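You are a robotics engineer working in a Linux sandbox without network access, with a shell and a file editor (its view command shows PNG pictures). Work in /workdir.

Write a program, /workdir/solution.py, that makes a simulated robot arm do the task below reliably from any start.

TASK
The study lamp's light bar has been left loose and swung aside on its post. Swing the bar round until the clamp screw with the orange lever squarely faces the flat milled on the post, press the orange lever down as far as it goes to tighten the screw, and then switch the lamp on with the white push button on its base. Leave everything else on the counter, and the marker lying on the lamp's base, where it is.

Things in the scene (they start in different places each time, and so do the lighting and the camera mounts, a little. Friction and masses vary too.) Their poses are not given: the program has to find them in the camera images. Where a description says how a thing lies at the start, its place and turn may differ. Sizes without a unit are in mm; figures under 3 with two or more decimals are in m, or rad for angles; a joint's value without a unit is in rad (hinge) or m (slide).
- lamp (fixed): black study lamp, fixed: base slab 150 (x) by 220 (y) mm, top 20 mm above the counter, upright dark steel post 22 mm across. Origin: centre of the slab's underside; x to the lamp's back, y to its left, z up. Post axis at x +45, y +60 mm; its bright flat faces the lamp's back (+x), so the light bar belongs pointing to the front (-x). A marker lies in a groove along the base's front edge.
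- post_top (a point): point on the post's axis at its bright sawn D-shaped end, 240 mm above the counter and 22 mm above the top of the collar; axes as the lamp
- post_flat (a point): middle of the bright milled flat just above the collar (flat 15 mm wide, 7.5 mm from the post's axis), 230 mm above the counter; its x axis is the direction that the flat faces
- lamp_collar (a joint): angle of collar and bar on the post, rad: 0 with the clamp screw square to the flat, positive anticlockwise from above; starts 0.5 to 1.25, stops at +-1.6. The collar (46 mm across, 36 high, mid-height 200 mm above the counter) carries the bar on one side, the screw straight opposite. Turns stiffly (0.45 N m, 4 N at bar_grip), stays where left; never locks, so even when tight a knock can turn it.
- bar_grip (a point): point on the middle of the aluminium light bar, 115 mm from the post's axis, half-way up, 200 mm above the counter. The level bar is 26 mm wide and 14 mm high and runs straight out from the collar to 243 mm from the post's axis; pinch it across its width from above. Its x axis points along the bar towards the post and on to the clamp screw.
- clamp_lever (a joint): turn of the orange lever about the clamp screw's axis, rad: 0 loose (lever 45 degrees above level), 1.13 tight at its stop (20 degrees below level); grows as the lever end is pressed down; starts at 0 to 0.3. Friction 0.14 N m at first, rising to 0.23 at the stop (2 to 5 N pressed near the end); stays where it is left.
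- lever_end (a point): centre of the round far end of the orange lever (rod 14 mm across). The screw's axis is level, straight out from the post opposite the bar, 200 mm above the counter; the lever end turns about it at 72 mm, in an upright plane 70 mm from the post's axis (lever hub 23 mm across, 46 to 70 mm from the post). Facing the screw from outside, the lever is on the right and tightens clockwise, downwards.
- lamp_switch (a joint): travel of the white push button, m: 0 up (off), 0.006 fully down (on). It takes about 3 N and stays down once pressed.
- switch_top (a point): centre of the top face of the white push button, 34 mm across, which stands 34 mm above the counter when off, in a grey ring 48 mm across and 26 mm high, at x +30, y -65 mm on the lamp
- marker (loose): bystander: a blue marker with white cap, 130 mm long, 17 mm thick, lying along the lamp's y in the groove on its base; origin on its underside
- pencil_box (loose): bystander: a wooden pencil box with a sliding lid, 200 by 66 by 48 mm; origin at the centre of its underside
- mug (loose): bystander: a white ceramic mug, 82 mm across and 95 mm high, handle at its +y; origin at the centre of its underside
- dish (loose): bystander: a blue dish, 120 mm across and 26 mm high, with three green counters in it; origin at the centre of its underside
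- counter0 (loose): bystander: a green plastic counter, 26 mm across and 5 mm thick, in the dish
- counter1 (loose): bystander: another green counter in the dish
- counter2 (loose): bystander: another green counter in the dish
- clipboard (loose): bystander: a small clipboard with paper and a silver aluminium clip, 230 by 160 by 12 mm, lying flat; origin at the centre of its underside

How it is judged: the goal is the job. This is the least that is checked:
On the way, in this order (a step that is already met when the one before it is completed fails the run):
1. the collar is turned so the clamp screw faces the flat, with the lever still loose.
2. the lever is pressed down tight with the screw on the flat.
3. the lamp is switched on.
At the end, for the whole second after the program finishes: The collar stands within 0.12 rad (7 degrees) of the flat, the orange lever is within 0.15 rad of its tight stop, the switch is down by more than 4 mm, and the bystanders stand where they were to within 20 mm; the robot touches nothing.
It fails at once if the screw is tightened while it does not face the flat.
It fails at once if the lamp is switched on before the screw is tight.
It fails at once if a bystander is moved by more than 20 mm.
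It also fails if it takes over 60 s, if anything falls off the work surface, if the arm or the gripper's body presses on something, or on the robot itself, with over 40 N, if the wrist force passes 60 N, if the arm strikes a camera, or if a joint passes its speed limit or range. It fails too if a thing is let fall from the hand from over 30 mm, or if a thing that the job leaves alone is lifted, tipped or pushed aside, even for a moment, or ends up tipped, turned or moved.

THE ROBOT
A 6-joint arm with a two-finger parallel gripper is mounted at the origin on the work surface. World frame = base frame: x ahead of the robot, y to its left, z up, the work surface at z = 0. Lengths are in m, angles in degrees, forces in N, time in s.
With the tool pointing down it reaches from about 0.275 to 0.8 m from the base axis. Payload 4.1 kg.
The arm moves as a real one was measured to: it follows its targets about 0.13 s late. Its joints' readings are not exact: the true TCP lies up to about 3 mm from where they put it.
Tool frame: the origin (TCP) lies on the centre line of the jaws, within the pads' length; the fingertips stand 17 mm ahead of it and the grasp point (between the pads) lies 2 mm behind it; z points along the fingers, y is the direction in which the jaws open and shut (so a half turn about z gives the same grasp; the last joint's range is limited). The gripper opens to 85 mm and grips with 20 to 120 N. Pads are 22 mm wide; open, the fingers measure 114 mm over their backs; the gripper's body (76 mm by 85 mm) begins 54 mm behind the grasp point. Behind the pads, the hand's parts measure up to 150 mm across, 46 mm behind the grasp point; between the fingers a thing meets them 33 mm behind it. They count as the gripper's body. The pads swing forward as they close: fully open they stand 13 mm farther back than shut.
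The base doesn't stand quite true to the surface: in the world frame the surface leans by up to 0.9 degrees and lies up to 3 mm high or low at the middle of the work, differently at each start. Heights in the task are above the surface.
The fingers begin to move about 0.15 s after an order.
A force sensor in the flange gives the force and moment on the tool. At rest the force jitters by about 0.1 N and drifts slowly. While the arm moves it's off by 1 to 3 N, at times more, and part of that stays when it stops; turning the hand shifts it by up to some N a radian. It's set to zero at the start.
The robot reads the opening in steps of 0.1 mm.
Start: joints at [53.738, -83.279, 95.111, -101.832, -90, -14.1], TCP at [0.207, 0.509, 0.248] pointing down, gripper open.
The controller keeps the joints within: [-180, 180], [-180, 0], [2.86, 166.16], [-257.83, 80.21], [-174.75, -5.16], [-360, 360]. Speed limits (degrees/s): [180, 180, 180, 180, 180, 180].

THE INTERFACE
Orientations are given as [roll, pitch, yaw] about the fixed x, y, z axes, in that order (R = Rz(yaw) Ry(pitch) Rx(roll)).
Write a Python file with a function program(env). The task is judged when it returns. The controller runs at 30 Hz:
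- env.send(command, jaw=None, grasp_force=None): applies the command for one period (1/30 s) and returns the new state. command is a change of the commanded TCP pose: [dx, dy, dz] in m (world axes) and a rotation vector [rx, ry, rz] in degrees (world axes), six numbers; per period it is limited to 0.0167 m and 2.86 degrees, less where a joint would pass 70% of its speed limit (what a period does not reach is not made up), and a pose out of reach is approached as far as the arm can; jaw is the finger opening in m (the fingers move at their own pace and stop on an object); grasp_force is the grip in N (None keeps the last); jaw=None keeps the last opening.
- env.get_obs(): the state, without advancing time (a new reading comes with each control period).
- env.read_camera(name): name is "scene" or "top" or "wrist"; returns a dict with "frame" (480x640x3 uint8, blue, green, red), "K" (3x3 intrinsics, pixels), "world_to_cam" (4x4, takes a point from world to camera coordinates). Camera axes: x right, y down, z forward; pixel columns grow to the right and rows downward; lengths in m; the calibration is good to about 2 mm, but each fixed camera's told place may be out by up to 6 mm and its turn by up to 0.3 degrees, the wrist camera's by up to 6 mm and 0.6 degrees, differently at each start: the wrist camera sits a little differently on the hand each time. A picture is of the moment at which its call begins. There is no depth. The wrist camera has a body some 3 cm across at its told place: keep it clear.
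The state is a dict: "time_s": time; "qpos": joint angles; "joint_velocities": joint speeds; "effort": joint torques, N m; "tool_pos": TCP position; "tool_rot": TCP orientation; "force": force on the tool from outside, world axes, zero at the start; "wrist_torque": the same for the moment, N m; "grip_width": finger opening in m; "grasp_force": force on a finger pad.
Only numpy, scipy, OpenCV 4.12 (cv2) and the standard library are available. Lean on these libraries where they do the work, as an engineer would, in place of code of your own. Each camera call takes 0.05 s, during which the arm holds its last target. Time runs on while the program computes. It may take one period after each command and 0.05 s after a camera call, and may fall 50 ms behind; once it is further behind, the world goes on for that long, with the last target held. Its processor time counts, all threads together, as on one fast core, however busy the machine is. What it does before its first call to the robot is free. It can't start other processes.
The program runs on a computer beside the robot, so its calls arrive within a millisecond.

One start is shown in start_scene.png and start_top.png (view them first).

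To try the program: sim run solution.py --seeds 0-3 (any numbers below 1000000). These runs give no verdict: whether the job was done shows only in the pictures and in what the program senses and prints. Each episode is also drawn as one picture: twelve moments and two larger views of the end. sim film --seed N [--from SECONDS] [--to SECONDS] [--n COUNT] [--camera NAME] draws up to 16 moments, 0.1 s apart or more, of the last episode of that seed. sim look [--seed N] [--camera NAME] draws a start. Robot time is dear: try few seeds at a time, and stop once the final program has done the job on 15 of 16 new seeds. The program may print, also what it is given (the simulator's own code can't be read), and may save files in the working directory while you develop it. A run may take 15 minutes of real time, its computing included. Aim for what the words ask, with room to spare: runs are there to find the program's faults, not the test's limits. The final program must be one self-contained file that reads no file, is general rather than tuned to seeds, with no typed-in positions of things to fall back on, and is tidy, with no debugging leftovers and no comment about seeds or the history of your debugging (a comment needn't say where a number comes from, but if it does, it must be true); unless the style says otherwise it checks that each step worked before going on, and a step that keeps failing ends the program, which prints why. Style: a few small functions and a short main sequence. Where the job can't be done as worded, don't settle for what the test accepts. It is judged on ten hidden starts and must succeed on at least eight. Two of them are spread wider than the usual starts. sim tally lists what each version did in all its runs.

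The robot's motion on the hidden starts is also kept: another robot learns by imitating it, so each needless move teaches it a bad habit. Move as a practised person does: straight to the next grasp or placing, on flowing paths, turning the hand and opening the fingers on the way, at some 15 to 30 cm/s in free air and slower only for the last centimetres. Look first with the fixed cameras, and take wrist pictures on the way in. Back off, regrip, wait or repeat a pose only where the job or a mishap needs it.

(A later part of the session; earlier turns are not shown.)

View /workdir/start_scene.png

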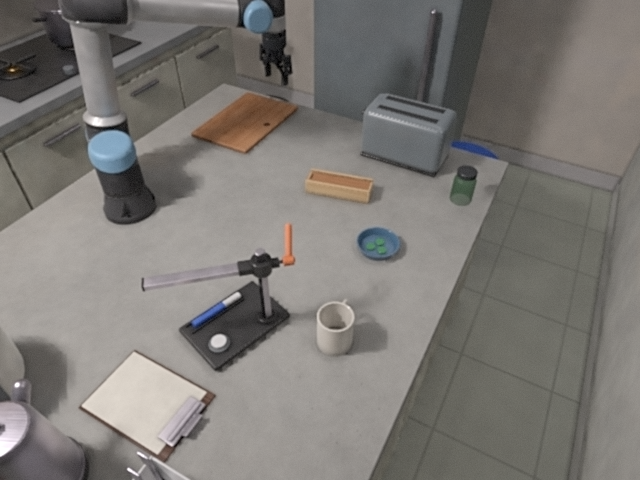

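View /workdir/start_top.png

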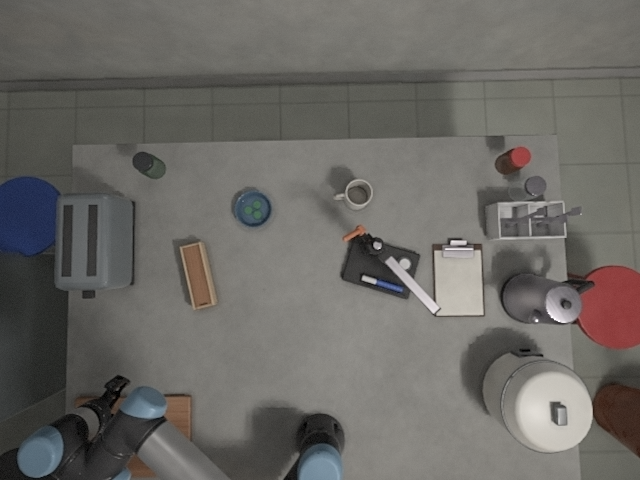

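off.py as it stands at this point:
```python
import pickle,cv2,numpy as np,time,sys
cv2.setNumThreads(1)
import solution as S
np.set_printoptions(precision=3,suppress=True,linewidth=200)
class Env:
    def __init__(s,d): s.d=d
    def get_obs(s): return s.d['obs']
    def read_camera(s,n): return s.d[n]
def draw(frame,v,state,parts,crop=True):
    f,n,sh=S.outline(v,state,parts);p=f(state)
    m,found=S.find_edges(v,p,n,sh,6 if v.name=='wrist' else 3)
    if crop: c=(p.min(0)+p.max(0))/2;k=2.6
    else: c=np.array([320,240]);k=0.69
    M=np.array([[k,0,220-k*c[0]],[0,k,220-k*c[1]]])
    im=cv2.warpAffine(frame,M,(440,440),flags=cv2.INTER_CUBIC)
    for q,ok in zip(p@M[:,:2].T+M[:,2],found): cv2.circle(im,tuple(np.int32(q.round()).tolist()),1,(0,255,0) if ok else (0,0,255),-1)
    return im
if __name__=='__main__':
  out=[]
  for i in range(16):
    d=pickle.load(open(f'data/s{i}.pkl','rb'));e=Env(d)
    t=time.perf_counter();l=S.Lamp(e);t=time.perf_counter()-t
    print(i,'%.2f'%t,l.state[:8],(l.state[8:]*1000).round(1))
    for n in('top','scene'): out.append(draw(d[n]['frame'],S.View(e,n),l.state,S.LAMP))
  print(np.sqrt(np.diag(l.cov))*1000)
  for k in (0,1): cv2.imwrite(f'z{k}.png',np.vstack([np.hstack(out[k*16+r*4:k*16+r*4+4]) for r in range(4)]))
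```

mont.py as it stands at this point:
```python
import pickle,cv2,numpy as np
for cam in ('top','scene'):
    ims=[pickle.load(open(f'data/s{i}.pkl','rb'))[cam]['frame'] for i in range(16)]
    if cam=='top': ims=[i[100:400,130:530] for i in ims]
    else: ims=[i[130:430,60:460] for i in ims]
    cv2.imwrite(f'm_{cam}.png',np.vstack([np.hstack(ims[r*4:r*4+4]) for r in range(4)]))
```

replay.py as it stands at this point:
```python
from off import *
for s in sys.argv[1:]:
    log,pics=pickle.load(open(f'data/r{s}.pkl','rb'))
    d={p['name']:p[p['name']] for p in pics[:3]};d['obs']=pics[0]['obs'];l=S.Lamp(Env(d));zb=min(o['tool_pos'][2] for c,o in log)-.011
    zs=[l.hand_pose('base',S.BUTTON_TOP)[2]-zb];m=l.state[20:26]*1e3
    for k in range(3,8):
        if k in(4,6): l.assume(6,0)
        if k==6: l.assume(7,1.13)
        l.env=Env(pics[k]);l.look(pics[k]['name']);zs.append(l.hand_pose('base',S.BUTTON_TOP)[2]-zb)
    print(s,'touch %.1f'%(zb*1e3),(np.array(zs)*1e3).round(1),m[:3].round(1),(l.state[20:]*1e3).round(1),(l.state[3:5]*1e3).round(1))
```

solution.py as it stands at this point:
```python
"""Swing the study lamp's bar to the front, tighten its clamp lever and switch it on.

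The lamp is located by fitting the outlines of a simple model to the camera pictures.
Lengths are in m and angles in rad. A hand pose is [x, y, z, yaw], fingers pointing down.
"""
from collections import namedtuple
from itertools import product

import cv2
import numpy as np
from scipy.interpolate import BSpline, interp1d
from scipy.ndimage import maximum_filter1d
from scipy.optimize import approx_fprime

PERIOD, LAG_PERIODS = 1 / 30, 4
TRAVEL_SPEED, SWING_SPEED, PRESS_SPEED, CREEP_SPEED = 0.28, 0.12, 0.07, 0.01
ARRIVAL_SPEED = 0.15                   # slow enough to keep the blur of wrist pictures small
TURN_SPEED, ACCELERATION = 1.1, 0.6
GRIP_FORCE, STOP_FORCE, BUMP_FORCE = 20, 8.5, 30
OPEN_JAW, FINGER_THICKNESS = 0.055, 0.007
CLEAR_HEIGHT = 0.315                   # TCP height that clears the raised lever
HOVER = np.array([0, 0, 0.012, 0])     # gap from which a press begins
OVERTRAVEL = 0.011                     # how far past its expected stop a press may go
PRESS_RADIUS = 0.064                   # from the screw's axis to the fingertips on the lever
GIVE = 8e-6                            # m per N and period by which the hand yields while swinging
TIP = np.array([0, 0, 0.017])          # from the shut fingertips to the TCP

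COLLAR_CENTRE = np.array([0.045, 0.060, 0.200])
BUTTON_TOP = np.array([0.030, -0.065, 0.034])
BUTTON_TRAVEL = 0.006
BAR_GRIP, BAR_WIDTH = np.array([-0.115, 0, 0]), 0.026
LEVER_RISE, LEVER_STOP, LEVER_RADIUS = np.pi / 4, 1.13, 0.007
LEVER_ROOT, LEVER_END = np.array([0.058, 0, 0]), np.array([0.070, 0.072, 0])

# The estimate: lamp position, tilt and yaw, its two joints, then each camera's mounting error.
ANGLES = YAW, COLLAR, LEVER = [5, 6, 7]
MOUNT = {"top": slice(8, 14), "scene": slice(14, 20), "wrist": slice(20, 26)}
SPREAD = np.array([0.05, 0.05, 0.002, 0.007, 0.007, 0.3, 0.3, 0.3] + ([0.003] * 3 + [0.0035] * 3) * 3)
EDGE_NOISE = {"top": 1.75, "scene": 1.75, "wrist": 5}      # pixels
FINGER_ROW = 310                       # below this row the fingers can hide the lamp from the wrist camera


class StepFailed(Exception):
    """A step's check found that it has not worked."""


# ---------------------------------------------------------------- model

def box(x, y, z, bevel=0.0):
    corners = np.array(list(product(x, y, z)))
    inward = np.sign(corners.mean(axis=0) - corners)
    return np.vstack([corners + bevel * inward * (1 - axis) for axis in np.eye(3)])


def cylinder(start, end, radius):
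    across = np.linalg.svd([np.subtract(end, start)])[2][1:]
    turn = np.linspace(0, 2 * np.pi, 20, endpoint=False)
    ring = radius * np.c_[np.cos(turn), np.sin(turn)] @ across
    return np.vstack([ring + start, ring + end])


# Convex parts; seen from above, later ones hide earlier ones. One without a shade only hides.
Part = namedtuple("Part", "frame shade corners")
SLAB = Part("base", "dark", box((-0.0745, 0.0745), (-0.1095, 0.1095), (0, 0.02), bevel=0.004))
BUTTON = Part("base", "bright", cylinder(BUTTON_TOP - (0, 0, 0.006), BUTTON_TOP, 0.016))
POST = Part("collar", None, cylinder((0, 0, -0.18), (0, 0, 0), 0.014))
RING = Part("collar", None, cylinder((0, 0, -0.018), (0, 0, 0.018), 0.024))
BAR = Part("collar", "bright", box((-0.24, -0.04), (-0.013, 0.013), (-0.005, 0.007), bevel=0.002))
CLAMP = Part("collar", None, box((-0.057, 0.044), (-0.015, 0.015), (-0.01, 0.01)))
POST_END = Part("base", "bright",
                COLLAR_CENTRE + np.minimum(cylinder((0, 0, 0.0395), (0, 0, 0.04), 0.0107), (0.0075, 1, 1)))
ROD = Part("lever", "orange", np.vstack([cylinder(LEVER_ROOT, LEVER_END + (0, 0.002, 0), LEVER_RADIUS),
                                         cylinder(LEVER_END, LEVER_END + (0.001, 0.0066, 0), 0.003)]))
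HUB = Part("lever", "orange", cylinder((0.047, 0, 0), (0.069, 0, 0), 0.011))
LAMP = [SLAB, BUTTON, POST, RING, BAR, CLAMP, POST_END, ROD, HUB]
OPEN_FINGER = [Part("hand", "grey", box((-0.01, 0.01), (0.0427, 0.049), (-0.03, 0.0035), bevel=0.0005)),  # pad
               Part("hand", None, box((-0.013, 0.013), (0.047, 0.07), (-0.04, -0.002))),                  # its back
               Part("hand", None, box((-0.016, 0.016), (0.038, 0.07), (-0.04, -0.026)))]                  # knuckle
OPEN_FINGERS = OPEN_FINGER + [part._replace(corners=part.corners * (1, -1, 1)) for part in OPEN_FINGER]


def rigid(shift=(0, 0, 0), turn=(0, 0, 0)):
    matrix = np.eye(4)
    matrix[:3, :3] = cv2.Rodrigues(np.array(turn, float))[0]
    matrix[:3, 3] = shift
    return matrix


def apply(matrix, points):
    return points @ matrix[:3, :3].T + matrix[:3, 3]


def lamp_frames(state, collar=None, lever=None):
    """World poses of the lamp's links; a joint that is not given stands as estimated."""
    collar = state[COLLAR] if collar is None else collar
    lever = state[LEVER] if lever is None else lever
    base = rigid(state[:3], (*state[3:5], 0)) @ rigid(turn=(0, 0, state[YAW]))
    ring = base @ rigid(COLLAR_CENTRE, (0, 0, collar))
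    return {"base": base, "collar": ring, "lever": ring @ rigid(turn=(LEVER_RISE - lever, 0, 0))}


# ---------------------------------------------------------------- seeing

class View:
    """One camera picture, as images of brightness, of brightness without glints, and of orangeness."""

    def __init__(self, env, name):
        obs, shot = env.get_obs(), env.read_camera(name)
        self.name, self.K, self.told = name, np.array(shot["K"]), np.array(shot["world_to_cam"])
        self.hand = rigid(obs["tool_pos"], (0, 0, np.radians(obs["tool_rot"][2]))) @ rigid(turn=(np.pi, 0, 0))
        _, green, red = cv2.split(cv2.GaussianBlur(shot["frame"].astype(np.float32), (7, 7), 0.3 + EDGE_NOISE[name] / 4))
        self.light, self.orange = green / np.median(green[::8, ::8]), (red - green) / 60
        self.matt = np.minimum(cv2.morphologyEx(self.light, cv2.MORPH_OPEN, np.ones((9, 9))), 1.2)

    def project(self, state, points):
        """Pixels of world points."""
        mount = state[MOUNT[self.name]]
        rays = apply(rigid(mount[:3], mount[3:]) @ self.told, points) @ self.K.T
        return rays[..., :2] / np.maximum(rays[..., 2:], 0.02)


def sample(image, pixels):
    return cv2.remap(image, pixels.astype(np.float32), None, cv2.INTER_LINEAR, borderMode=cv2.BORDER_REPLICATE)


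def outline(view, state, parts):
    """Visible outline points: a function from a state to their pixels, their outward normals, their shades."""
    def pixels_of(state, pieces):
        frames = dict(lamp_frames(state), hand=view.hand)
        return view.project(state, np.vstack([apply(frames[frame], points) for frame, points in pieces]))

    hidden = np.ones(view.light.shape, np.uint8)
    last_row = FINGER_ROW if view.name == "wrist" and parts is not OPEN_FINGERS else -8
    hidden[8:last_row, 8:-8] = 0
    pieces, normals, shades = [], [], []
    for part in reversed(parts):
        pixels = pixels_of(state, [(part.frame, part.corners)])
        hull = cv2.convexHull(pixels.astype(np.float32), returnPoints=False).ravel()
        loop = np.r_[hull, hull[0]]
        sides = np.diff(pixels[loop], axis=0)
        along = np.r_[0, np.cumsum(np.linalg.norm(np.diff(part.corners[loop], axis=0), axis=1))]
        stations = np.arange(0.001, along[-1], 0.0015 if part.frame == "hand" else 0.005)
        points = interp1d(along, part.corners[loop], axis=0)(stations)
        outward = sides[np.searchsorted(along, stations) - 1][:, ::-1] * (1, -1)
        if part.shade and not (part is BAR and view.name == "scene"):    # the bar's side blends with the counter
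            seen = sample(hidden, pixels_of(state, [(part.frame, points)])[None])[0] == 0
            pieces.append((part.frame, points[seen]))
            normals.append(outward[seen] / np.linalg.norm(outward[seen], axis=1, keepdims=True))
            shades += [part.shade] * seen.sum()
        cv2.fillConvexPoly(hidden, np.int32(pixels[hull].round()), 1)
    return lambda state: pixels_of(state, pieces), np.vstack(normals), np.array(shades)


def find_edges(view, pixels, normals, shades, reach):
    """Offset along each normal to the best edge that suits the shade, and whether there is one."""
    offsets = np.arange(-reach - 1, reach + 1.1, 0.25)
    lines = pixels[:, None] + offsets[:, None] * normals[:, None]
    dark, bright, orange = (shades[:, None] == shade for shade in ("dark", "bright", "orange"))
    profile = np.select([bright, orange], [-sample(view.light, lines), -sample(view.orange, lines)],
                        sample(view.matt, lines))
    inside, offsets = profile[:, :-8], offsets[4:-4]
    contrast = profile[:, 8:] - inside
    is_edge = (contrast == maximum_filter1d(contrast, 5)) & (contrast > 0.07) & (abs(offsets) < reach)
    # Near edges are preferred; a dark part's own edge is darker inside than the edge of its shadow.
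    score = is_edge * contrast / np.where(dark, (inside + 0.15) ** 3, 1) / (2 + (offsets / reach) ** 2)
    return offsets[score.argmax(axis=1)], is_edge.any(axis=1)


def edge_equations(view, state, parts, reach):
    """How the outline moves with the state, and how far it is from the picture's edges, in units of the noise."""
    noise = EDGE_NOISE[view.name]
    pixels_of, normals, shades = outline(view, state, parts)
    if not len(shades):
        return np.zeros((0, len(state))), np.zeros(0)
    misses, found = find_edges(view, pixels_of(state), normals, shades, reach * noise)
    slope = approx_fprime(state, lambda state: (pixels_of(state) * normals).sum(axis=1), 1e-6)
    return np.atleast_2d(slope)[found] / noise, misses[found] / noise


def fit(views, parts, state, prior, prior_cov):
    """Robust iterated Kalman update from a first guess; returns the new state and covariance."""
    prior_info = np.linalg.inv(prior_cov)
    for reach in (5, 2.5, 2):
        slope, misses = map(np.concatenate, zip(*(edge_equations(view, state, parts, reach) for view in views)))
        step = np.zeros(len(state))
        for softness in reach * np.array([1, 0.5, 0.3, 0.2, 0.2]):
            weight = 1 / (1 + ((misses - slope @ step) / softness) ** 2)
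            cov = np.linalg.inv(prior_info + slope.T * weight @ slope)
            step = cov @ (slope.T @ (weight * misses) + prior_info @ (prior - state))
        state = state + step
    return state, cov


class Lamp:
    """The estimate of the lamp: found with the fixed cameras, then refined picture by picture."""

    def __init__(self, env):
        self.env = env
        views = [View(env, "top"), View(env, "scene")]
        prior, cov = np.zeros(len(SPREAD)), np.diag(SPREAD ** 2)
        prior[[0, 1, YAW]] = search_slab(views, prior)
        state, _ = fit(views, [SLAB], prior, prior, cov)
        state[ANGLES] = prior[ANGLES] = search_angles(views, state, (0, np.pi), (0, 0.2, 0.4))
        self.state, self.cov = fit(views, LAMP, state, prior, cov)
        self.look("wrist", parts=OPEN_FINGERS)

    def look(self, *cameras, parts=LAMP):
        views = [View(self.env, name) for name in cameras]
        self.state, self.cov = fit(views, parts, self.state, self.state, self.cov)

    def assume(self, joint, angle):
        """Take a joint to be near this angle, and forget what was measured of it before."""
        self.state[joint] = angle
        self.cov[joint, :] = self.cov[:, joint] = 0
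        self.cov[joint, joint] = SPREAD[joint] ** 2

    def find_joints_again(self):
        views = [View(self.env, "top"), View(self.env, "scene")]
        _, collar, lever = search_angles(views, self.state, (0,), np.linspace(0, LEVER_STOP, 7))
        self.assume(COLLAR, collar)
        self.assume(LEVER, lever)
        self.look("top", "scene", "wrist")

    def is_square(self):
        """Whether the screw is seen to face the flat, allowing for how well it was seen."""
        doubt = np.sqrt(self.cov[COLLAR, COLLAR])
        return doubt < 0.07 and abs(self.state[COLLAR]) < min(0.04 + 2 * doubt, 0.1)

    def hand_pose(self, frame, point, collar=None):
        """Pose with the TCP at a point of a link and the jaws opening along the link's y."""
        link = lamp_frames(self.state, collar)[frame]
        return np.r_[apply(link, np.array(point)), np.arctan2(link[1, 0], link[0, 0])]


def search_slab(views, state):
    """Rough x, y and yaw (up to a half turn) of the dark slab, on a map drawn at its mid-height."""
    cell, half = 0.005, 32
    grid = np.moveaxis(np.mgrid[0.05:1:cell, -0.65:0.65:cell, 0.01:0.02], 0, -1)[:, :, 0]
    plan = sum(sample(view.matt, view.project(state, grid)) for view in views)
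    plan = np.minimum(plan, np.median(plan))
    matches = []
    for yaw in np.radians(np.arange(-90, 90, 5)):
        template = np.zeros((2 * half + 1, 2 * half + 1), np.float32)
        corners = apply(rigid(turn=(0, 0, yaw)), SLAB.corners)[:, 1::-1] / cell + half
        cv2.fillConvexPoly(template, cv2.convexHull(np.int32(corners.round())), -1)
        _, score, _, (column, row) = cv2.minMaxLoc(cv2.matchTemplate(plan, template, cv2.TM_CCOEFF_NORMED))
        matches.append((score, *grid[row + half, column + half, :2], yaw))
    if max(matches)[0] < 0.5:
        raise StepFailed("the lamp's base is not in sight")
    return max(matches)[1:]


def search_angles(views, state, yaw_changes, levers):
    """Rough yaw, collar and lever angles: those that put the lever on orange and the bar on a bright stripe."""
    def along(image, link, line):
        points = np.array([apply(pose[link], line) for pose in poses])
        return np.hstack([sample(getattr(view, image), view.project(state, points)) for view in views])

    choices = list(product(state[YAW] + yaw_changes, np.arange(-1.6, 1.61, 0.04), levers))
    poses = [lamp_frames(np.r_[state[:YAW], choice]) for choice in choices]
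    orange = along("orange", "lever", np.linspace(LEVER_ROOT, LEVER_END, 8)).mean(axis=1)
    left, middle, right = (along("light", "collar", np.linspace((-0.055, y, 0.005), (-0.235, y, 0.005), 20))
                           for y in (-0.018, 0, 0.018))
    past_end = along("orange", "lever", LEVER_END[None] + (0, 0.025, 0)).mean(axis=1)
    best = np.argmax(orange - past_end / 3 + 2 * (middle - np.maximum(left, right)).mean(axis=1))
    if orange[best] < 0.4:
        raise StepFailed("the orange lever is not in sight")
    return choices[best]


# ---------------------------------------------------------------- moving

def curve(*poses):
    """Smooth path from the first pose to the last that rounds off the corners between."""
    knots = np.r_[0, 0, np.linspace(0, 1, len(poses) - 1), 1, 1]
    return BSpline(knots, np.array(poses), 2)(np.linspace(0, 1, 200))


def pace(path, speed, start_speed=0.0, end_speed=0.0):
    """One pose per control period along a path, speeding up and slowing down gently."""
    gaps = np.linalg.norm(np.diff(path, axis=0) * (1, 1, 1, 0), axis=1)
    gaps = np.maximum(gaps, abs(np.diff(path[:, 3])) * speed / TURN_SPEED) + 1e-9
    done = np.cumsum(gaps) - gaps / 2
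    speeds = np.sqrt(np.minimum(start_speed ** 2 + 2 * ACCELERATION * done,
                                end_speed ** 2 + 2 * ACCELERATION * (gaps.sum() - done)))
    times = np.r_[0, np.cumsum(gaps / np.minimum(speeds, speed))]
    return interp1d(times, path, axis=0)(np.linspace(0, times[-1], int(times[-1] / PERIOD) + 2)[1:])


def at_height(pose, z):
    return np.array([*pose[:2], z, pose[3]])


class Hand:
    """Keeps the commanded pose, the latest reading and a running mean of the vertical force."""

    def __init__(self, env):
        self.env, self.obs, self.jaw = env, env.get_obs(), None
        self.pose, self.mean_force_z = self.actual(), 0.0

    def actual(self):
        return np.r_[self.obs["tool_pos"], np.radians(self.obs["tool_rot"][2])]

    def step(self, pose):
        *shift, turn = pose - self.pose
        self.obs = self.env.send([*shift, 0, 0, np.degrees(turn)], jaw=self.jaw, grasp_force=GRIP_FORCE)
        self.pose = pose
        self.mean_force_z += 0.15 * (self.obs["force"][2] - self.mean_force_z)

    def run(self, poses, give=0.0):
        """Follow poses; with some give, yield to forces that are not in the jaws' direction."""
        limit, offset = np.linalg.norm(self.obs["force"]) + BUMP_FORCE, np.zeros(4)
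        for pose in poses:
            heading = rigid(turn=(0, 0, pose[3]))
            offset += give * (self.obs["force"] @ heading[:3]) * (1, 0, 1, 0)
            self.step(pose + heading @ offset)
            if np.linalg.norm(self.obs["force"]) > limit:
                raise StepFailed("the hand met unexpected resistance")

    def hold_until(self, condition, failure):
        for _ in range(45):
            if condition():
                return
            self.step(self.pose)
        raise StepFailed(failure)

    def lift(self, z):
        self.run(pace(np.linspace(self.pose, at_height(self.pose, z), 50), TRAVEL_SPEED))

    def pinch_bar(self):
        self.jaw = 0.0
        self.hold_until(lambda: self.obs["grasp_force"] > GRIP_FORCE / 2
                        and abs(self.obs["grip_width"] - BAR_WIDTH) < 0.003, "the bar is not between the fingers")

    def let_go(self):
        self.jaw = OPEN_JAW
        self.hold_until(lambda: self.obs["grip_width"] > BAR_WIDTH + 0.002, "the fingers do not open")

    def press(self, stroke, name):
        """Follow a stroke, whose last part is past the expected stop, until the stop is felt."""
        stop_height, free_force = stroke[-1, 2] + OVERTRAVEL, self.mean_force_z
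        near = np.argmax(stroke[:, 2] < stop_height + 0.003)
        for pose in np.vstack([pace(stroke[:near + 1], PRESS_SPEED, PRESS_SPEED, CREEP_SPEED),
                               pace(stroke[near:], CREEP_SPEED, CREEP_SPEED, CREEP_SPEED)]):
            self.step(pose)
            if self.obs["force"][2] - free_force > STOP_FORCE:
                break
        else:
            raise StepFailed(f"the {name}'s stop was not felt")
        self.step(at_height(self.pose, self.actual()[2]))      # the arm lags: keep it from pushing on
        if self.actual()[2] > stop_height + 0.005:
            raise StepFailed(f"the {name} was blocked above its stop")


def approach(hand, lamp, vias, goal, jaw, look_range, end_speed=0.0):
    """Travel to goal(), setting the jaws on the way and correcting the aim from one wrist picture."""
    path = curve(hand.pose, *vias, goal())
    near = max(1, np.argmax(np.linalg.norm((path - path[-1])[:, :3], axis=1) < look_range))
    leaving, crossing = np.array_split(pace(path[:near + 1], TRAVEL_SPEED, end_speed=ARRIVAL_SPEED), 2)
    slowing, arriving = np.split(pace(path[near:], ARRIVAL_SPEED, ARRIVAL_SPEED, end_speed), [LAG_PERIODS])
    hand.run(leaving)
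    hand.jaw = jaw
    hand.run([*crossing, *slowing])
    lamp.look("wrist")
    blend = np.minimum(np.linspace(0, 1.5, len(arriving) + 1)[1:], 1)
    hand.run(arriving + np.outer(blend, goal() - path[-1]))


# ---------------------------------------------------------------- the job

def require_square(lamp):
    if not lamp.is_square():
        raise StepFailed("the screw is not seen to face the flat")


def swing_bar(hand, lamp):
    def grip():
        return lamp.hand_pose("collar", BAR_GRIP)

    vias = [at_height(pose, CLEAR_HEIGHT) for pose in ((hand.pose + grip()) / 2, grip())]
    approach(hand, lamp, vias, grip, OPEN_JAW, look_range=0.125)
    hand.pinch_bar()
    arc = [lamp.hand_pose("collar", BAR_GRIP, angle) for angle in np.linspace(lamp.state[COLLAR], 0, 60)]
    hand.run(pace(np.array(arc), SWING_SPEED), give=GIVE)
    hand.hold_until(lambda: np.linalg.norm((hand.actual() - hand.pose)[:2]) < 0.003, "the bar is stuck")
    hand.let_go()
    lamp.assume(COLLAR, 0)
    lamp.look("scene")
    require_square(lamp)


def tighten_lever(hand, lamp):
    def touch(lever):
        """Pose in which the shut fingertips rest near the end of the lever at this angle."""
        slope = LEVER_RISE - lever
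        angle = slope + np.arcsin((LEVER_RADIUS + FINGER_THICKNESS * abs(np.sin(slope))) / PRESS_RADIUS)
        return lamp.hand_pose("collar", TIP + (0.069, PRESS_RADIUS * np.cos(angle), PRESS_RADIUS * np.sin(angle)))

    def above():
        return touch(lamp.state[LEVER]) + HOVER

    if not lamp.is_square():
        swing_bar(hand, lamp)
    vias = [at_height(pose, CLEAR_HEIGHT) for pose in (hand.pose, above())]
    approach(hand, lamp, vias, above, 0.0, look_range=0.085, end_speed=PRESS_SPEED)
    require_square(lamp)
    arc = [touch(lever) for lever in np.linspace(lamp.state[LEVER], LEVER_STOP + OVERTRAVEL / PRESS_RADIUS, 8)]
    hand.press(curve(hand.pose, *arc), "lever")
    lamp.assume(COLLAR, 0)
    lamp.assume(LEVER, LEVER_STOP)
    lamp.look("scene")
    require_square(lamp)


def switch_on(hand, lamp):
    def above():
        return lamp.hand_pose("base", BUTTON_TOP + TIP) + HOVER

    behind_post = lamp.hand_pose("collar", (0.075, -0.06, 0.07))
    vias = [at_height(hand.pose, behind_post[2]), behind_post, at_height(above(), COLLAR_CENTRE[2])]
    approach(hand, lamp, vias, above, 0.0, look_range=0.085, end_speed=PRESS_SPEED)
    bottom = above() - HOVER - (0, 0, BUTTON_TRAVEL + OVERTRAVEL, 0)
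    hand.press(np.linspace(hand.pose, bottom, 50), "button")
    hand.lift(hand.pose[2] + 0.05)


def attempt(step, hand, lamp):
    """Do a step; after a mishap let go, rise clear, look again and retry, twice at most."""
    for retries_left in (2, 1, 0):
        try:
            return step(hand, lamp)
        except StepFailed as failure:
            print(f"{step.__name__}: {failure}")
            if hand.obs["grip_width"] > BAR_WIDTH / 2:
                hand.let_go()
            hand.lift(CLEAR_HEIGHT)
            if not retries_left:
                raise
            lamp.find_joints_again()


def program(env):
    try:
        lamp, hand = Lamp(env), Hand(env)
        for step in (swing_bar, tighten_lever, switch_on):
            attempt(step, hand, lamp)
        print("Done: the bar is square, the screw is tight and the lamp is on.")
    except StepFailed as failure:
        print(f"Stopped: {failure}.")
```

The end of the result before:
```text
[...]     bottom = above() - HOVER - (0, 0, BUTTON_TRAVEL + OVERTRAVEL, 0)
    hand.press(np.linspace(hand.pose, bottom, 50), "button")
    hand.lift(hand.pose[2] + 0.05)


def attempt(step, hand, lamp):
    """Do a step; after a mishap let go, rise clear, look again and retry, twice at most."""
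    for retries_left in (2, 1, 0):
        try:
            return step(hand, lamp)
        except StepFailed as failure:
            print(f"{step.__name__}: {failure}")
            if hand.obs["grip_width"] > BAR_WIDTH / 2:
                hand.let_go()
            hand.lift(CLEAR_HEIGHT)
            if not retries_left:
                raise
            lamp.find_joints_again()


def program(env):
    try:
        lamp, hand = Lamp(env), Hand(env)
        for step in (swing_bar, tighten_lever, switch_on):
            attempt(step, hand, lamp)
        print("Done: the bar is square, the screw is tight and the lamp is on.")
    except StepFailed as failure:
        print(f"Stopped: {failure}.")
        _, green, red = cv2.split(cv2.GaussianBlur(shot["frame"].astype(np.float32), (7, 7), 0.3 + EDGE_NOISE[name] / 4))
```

```bash
cd /workdir; cat > ed.py <<'E'
s=open('solution.py').read()
def rep(a,b):
    global s
    assert s.count(a)==1,a
    s=s.replace(a,b)
rep('''def lamp_frames(state, collar=None, lever=None):
    """World poses of the lamp's links; a joint that is not given stands as estimated."""''','''def lamp_frames(state, collar=None):
    """World poses of the lamp's links, with the collar as estimated or at a given angle."""''')
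rep('    lever = state[LEVER] if lever is None else lever\n','')
rep('turn=(LEVER_RISE - lever, 0, 0)','turn=(LEVER_RISE - state[LEVER], 0, 0)')
rep('''        _, green, red = cv2.split(cv2.GaussianBlur(shot["frame"].astype(np.float32), (7, 7), 0.3 + EDGE_NOISE[name] / 4))
''','''        smooth = cv2.GaussianBlur(shot["frame"].astype(np.float32), (7, 7), 0.3 + EDGE_NOISE[name] / 4)
        _, green, red = cv2.split(smooth)
''')
open('solution.py','w').write(s)
E
python3 ed.py; cat > marg.py <<'E'
from off import *
D=[pickle.load(open(f'data/s{i}.pkl','rb')) for i in range(16)]
for s in range(100,104):
    _,p=pickle.load(open(f'data/r{s}.pkl','rb'));d={q['name']:q[q['name']] for q in p[:3]};d['obs']=p[0]['obs'];D.append(d)
rng=np.random.default_rng(0);worst=0
for d in D:
    views=[S.View(Env(d),n) for n in('top','scene')];cell,half=.005,32
    grid=np.moveaxis(np.mgrid[0.05:1:cell,-0.65:0.65:cell,0.01:0.02],0,-1)[:,:,0]
    plan=sum(S.sample(v.matt,v.project(np.zeros(26),grid)) for v in views);plan=np.minimum(plan,np.median(plan));M=[]
    for yaw in np.radians(np.arange(-90,90,5)):
        t=np.zeros((65,65),np.float32);c=S.apply(S.rigid(turn=(0,0,yaw)),S.SLAB.corners)[:,1::-1]/cell+half
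        cv2.fillConvexPoly(t,cv2.convexHull(np.int32(c.round())),-1);M.append(cv2.matchTemplate(plan,t,cv2.TM_CCOEFF_NORMED))
    M=np.max(M,0);_,b,_,loc=cv2.minMaxLoc(M);cv2.circle(M,loc,25,0,-1)
    ref=S.Lamp(Env(d)).state;E=[]
    for k in range(4):
        e=dict(d)
        for n in('top','scene'):
            u=lambda:(lambda x:x/np.linalg.norm(x))(rng.normal(size=3))
            f=np.clip(d[n]['frame']*rng.uniform(.65,1.35)*rng.uniform(.94,1.06,3)+rng.normal(0,3,(480,640,3)),0,255).astype(np.uint8)
            e[n]=dict(d[n],frame=f,world_to_cam=S.rigid(.003*u(),.002*u())@d[n]['world_to_cam'])
        try: E.append(abs(S.Lamp(Env(e)).state-ref)[[0,1,5,6,7]])
        except S.StepFailed as x: print('FAIL',x)
    print('%.2f vs %.2f'%(b,M.max()),np.max(E,0))
E
python3 marg.py
```

```text
0.88 vs 0.80 [0.002 0.002 0.003 0.002 0.055]
0.89 vs 0.42 [0.003 0.003 0.001 0.006 0.03 ]
0.92 vs 0.59 [0.003 0.003 0.002 0.003 0.015]
0.92 vs 0.56 [0.003 0.003 0.003 0.002 0.033]
0.90 vs 0.46 [0.002 0.001 0.002 0.002 0.024]
0.89 vs 0.58 [0.002 0.001 0.003 0.003 0.05 ]
0.92 vs 0.64 [0.004 0.001 0.002 0.001 0.016]
0.92 vs 0.62 [0.002 0.001 0.001 0.    0.033]
0.83 vs 0.64 [0.001 0.002 0.001 0.002 0.004]
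0.83 vs 0.65 [0.002 0.002 0.005 0.003 0.025]
0.92 vs 0.57 [0.002 0.002 0.001 0.003 0.036]
0.92 vs 0.68 [0.002 0.003 0.001 0.003 0.072]
0.92 vs 0.65 [0.002 0.002 0.002 0.002 0.077]
0.88 vs 0.55 [0.002 0.002 0.002 0.003 0.008]
0.92 vs 0.74 [0.003 0.001 0.002 0.002 0.045]
0.92 vs 0.60 [0.002 0.002 0.002 0.002 0.033]
0.93 vs 0.58 [0.001 0.002 0.002 0.006 0.013]
0.89 vs 0.52 [0.003 0.002 0.002 0.003 0.044]
0.92 vs 0.69 [0.001 0.002 0.001 0.002 0.039]
0.88 vs 0.59 [0.002 0.002 0.003 0.002 0.028]
```

```bash
cd /workdir; cat > marg2.py <<'E'
exec(open('marg.py').read().split('rng=')[0])
cell,half=.005,32;R={};ims=[]
for d in D:
    views=[S.View(Env(d),n) for n in('top','scene')];ref=S.Lamp(Env(d)).state
    grid=np.moveaxis(np.mgrid[0.05:1:cell,-0.65:0.65:cell,0.01:0.02],0,-1)[:,:,0]
    P=[S.sample(v.matt,v.project(np.zeros(26),grid)) for v in views];g=grid[half:-half,half:-half,:2];far=np.linalg.norm(g-ref[:2],axis=2)>.12
    P=[np.minimum(p/np.median(p),1) for p in P];ims.append(np.hstack(P)*255);M={}
    for yaw in np.radians(np.arange(-90,90,5)):
        t=np.zeros((65,65),np.float32);c=S.apply(S.rigid(turn=(0,0,yaw)),S.SLAB.corners)[:,1::-1]/cell+half
        cv2.fillConvexPoly(t,cv2.convexHull(np.int32(c.round())),-1)
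        m=lambda p,t=t:cv2.matchTemplate(p,t,cv2.TM_CCOEFF_NORMED);hp=lambda x:x-cv2.GaussianBlur(x,(0,0),4)
        for k,v in dict(sum=m(sum(P)),mx=m(np.maximum(*P)),mn=np.minimum(m(P[0]),m(P[1])),hp=m(hp(sum(P)),hp(t)),hpraw=cv2.matchTemplate(sum(P)/2,hp(t),cv2.TM_CCOEFF)/(hp(t)*t).sum()).items(): M.setdefault(k,[]).append(v)
    for k,v in M.items(): v=np.max(v,0);R.setdefault(k,[]).append((v[~far].max(),v[far].max()))
for k,v in R.items(): v=np.array(v);print(k,'true min %.2f false max %.2f worst ratio %.2f'%(v[:,0].min(),v[:,1].max(),(v[:,1]/v[:,0]).max()))
E
python3 marg2.py
```

```text
sum true min 0.83 false max 0.82 worst ratio 0.93
mx true min 0.76 false max 0.72 worst ratio 0.84
mn true min 0.76 false max 0.60 worst ratio 0.74
hp true min 0.56 false max 0.52 worst ratio 0.83
hpraw true min 0.31 false max 0.16 worst ratio 0.49
```

```bash
cd /workdir; cat > ed.py <<'E'
s=open('solution.py').read()
a=s.index('def search_slab');b=s.index('def search_angles')
s=s[:a]+'''def search_slab(views, state):
    """Rough x, y and yaw (up to a half turn) of the dark slab: where the contrast across its rim is greatest."""
    cell, half = 0.005, 32
    grid = np.moveaxis(np.mgrid[0.05:1:cell, -0.65:0.65:cell, 0.01:0.02], 0, -1)[:, :, 0]
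    plans = [sample(view.matt, view.project(state, grid)) for view in views]
    darkness = np.mean([np.maximum(1 - plan / np.median(plan), 0) for plan in plans], axis=0)
    matches = []
    for yaw in np.radians(np.arange(-90, 90, 5)):
        shape = np.zeros((2 * half + 1, 2 * half + 1), np.float32)
        corners = apply(rigid(turn=(0, 0, yaw)), SLAB.corners)[:, 1::-1] / cell + half
        cv2.fillConvexPoly(shape, cv2.convexHull(np.int32(corners.round())), 1)
        rim = shape - cv2.GaussianBlur(shape, (0, 0), 4)
        _, score, _, (column, row) = cv2.minMaxLoc(cv2.matchTemplate(darkness, rim, cv2.TM_CCOEFF))
        matches.append((score / (rim * shape).sum(), *grid[row + half, column + half, :2], yaw))
    if max(matches)[0] < 0.17:
        raise StepFailed("the lamp's base is not in sight")
    return max(matches)[1:]


'''+s[b:]
open('solution.py','w').write(s)
E
python3 ed.py; python3 marg.py | cut -c13- | paste - - - -; OMP_NUM_THREADS=1 python3 off.py | cut -c1-66 | paste - -; sim run solution.py --seeds 200-215 | tee final.txt | grep -v printed
```

```text
 [0.002 0.002 0.003 0.002 0.048]	 [0.003 0.003 0.001 0.005 0.033]	 [0.003 0.003 0.003 0.003 0.017]	 [0.003 0.003 0.003 0.002 0.033]
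 [0.002 0.001 0.003 0.002 0.048]	 [0.002 0.001 0.003 0.003 0.039]	 [0.004 0.001 0.002 0.001 0.02 ]	 [0.002 0.001 0.001 0.001 0.024]
 [0.001 0.002 0.001 0.002 0.007]	 [0.002 0.002 0.005 0.004 0.024]	 [0.002 0.002 0.002 0.003 0.034]	 [0.002 0.003 0.002 0.003 0.066]
 [0.002 0.002 0.002 0.002 0.077]	 [0.002 0.002 0.002 0.003 0.007]	 [0.003 0.001 0.001 0.002 0.041]	 [0.002 0.001 0.002 0.001 0.033]
 [0.001 0.002 0.002 0.006 0.013]	 [0.003 0.002 0.002 0.003 0.044]	 [0.001 0.002 0.002 0.002 0.045]	 [0.002 0.002 0.002 0.002 0.027]
0 0.29 [ 0.557 -0.109  0.001  0.007  0.004 -0.341  1.122  0.212] [	1 0.21 [ 0.568  0.154 -0.001  0.001  0.002  0.523  0.738  0.079] [
2 0.20 [ 0.55   0.021 -0.001  0.009 -0.001 -0.139  0.958  0.235] [	3 0.18 [ 0.552 -0.021 -0.001  0.004 -0.008  0.412  0.571  0.183] [
4 0.31 [ 0.598  0.044  0.001  0.     0.009 -0.433  0.959  0.059] [	5 0.35 [ 0.535  0.102 -0.     0.006  0.001 -0.223  0.54   0.096] [
6 0.34 [ 0.49   0.038  0.001  0.001  0.008 -0.26   1.248  0.125] [	7 0.33 [ 0.483  0.147 -0.     0.007  0.     0.02   0.73   0.248] [
8 0.32 [ 0.634  0.119 -0.    -0.     0.002  0.653  1.156  0.12 ] [	9 0.31 [ 0.622 -0.16   0.     0.     0.003  0.394  1.042  0.253] [
10 0.27 [ 0.55  -0.092  0.     0.007  0.009 -0.221  0.899 -0.051] 	11 0.21 [ 0.497  0.078 -0.001  0.002 -0.004  0.025  0.615  0.313] 
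12 0.19 [ 0.477 -0.015 -0.001 -0.002 -0.008 -0.159  0.76   0.099] 	13 0.21 [ 0.488  0.183  0.    -0.001 -0.001  0.446  1.06   0.109] 
14 0.21 [ 0.471 -0.121 -0.    -0.    -0.006 -0.181  0.987  0.157] 	15 0.20 [ 0.536  0.02  -0.001  0.007 -0.003 -0.032  0.936  0.02 ] 
[ 3.758  3.814  1.829  4.633  4.176  7.184  8.739 49.048  2.729  2	
seed 200: ran (13.3 s, 0.2 s of it while the program computed)
  peaks (forces smoothed over 0.04 s; joint_speed as a share of its limit): {'wrist_N': 17.59, 'joint_speed': 0.4}
    Done: the bar is square, the screw is tight and the lamp is on.
seed 201: ran (13.84 s, 0.11 s of it while the program computed)
  peaks (forces smoothed over 0.04 s; joint_speed as a share of its limit): {'wrist_N': 19.95, 'joint_speed': 0.41}
    Done: the bar is square, the screw is tight and the lamp is on.
seed 202: ran (13.47 s, 0.14 s of it while the program computed)
  peaks (forces smoothed over 0.04 s; joint_speed as a share of its limit): {'wrist_N': 15.04, 'joint_speed': 0.41}
    Done: the bar is square, the screw is tight and the lamp is on.
seed 203: ran (12.59 s, 0.09 s of it while the program computed)
  peaks (forces smoothed over 0.04 s; joint_speed as a share of its limit): {'wrist_N': 20.72, 'joint_speed': 0.39}
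    Done: the bar is square, the screw is tight and the lamp is on.
seed 204: ran (12.67 s, 0.11 s of it while the program computed)
  peaks (forces smoothed over 0.04 s; joint_speed as a share of its limit): {'wrist_N': 16.56, 'joint_speed': 0.39}
    Done: the bar is square, the screw is tight and the lamp is on.
seed 205: ran (13.04 s, 0.07 s of it while the program computed)
  peaks (forces smoothed over 0.04 s; joint_speed as a share of its limit): {'wrist_N': 16.75, 'joint_speed': 0.39}
    Done: the bar is square, the screw is tight and the lamp is on.
seed 206: ran (14.09 s, 0.09 s of it while the program computed)
  peaks (forces smoothed over 0.04 s; joint_speed as a share of its limit): {'wrist_N': 15.36, 'joint_speed': 0.39}
    Done: the bar is square, the screw is tight and the lamp is on.
seed 207: ran (13.56 s, 0.09 s of it while the program computed)
  peaks (forces smoothed over 0.04 s; joint_speed as a share of its limit): {'wrist_N': 15.63, 'joint_speed': 0.39}
    Done: the bar is square, the screw is tight and the lamp is on.
seed 208: ran (13.33 s, 0.1 s of it while the program computed)
  peaks (forces smoothed over 0.04 s; joint_speed as a share of its limit): {'wrist_N': 14.57, 'joint_speed': 0.39}
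    Done: the bar is square, the screw is tight and the lamp is on.
seed 209: ran (13.76 s, 0.09 s of it while the program computed)
  peaks (forces smoothed over 0.04 s; joint_speed as a share of its limit): {'wrist_N': 12.18, 'joint_speed': 0.38}
    Done: the bar is square, the screw is tight and the lamp is on.
seed 210: ran (13.43 s)
  peaks (forces smoothed over 0.04 s; joint_speed as a share of its limit): {'wrist_N': 17.4, 'joint_speed': 0.42}
    Done: the bar is square, the screw is tight and the lamp is on.
seed 211: ran (13.06 s, 0.19 s of it while the program computed)
  peaks (forces smoothed over 0.04 s; joint_speed as a share of its limit): {'wrist_N': 19.8, 'joint_speed': 0.41}
    Done: the bar is square, the screw is tight and the lamp is on.
seed 212: ran (13.07 s, 0.11 s of it while the program computed)
  peaks (forces smoothed over 0.04 s; joint_speed as a share of its limit): {'wrist_N': 15.57, 'joint_speed': 0.37}
    Done: the bar is square, the screw is tight and the lamp is on.
seed 213: ran (13.41 s, 0.11 s of it while the program computed)
  peaks (forces smoothed over 0.04 s; joint_speed as a share of its limit): {'wrist_N': 16.65, 'joint_speed': 0.4}
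    Done: the bar is square, the screw is tight and the lamp is on.
seed 214: ran (13.02 s, 0.05 s of it while the program computed)
  peaks (forces smoothed over 0.04 s; joint_speed as a share of its limit): {'wrist_N': 17.86, 'joint_speed': 0.39}
    Done: the bar is square, the screw is tight and the lamp is on.
seed 215: ran (13.86 s, 0.06 s of it while the program computed)
  peaks (forces smoothed over 0.04 s; joint_speed as a share of its limit): {'wrist_N': 12.79, 'joint_speed': 0.36}
    Done: the bar is square, the screw is tight and the lamp is on.
seed 200 drawn, picture: /workdir/pics/film_54_200.png
seed 201 drawn, picture: /workdir/pics/film_54_201.png
seed 202 drawn, picture: /workdir/pics/film_54_202.png
seed 203 drawn, picture: /workdir/pics/film_54_203.png
seed 204 drawn, picture: /workdir/pics/film_54_204.png
seed 205 drawn, picture: /workdir/pics/film_54_205.png
seed 206 drawn, picture: /workdir/pics/film_54_206.png
seed 207 drawn, picture: /workdir/pics/film_54_207.png
seed 208 drawn, picture: /workdir/pics/film_54_208.png
seed 209 drawn, picture: /workdir/pics/film_54_209.png
seed 210 drawn, picture: /workdir/pics/film_54_210.png
seed 211 drawn, picture: /workdir/pics/film_54_211.png
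seed 212 drawn, picture: /workdir/pics/film_54_212.png
seed 213 drawn, picture: /workdir/pics/film_54_213.png
seed 214 drawn, picture: /workdir/pics/film_54_214.png
seed 215 drawn, picture: /workdir/pics/film_54_215.png
16 run
```

```bash
cd /workdir; python3 - <<'E'
import cv2,numpy as np
o=[]
for s in range(200,216):
    im=cv2.imread(f'pics/film_54_{s}.png')
    t=cv2.resize(im[835:1035,790:1020],(460,400),interpolation=cv2.INTER_CUBIC);t[290:,:120]=cv2.resize(im[860:1040,150:350],(120,110));o.append(t)
cv2.imwrite('z.png',np.vstack([np.hstack(o[r*4:r*4+4]) for r in range(4)]))
E
sim tally; awk 'length>120' solution.py; wc -l solution.py
```

View /workdir/z.png

```text
version 1, grab.py: 18 runs, on seeds 0-15; peak wrist force 0 N, highest fall 0 mm, largest shift of a thing to be left alone 0 mm
version 2, fly.py: 1 runs, on seeds 0; peak wrist force 1 N, highest fall 0 mm, largest shift of a thing to be left alone 0 mm
version 3, dev.py: 2 runs, on seeds 0-1; peak wrist force 27 N, highest fall 0 mm, largest shift of a thing to be left alone 0 mm
version 4, dev.py: 4 runs, on seeds 1,8-9,12; peak wrist force 30 N, highest fall 0 mm, largest shift of a thing to be left alone 0 mm
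version 5, dev.py: 5 runs, on seeds 2,6,8,13,15; peak wrist force 24 N, highest fall 0 mm, largest shift of a thing to be left alone 0 mm
version 6, dev.py: 6 runs, on seeds 10,15,100-103; peak wrist force 19 N, highest fall 0 mm, largest shift of a thing to be left alone 0 mm
version 7, dev.py: 2 runs, on seeds 1,4; peak wrist force 16 N, highest fall 0 mm, largest shift of a thing to be left alone 0 mm
version 8, solution.py as it stands: 16 runs, on seeds 200-215; peak wrist force 21 N, highest fall 0 mm, largest shift of a thing to be left alone 0 mm
450 solution.py
```

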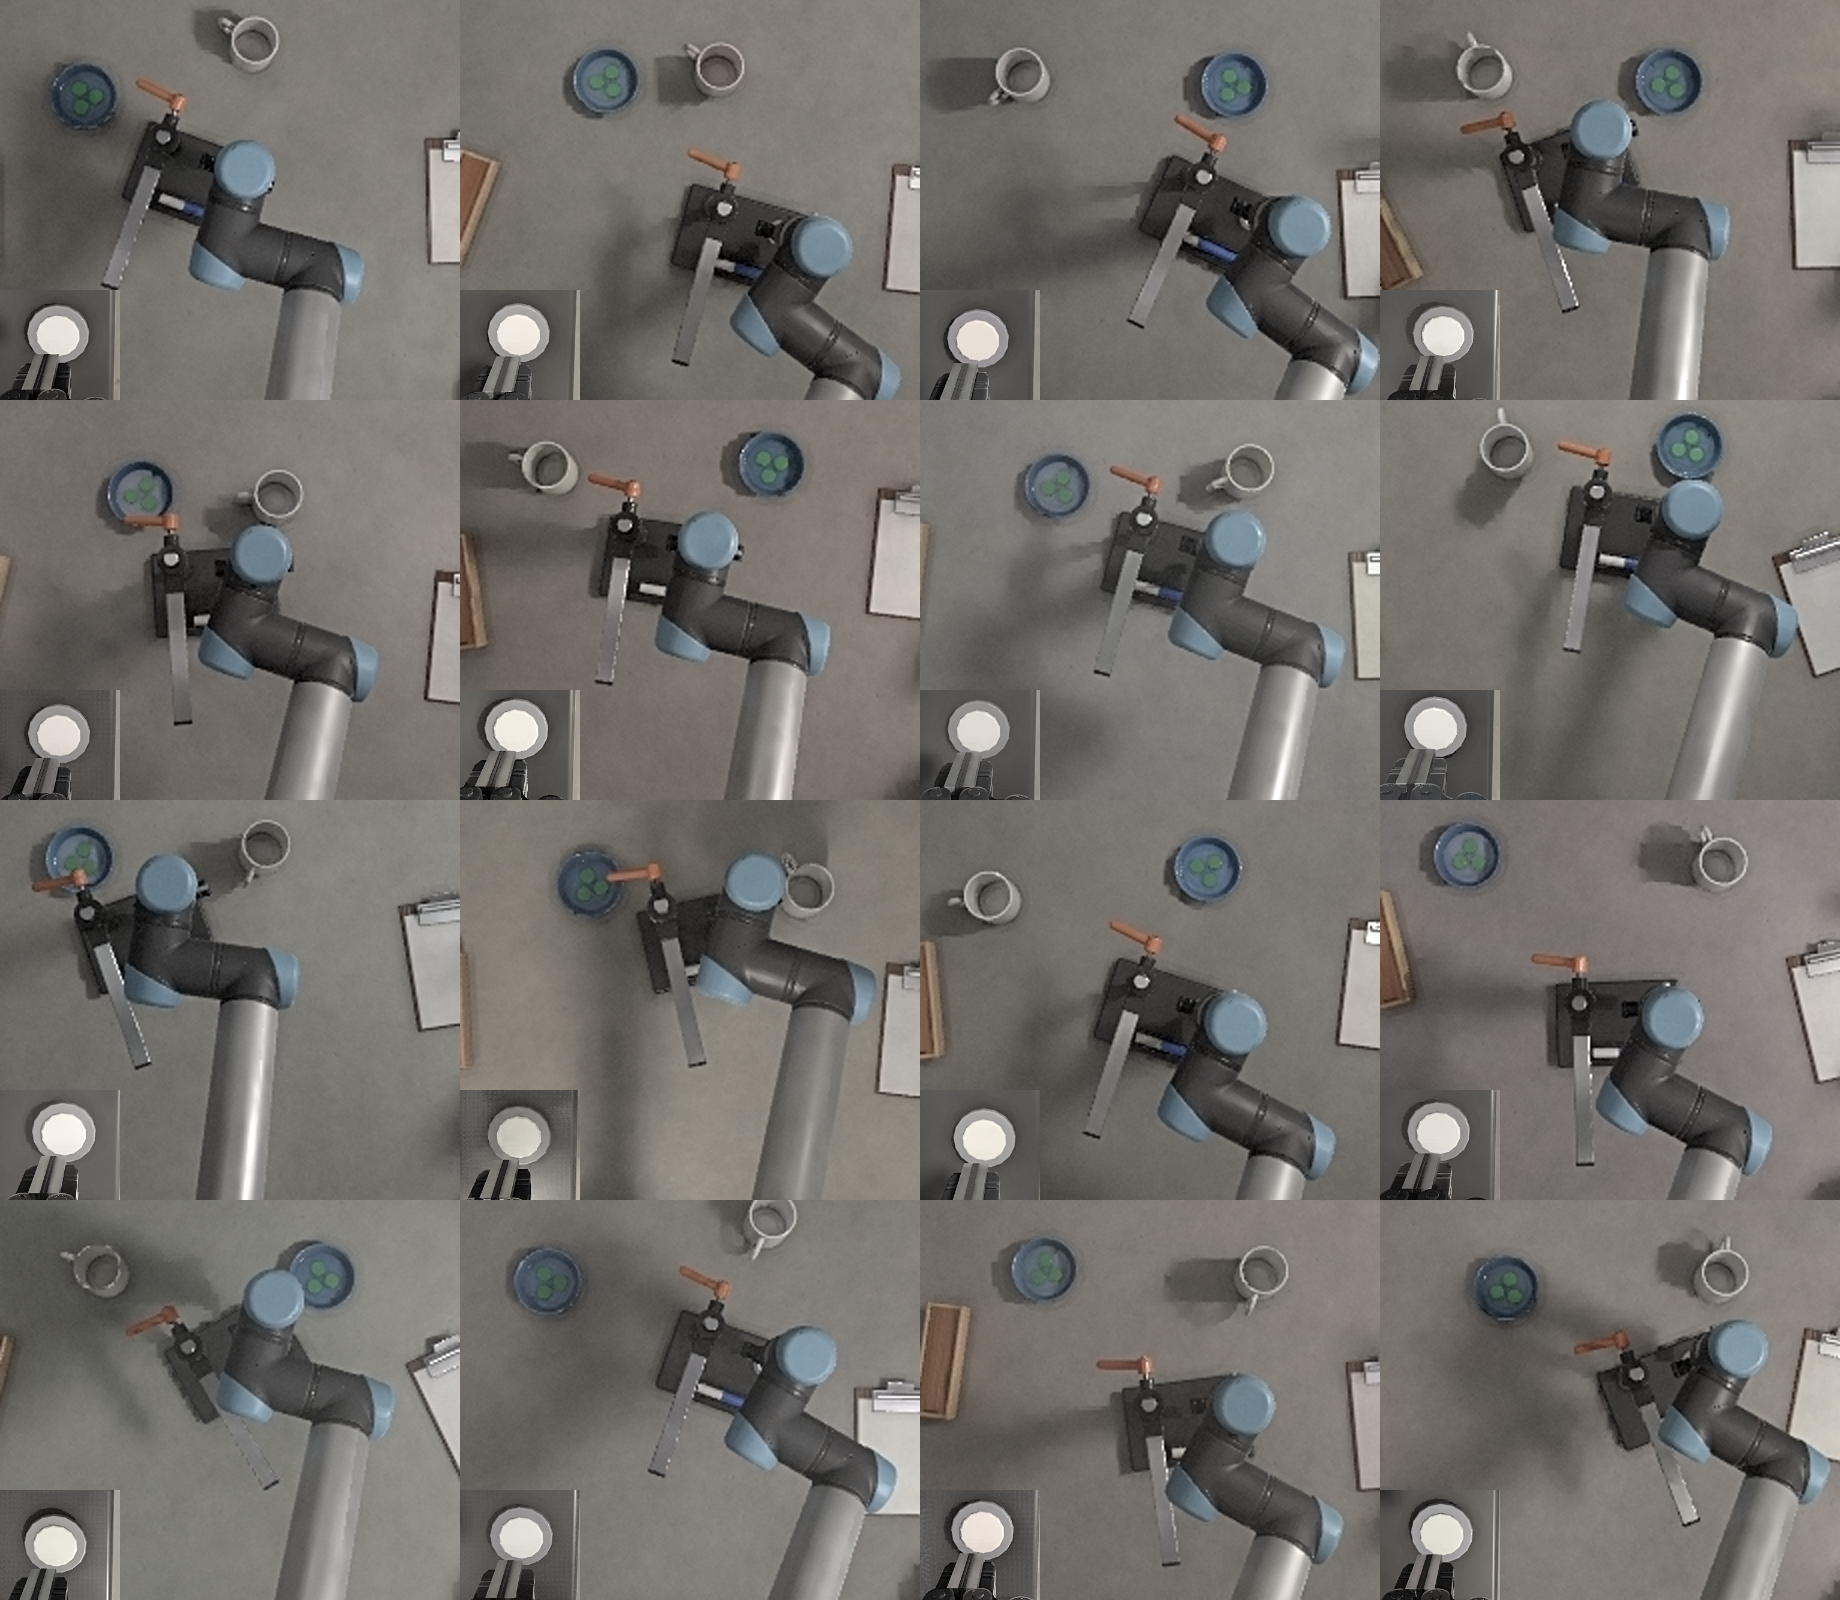

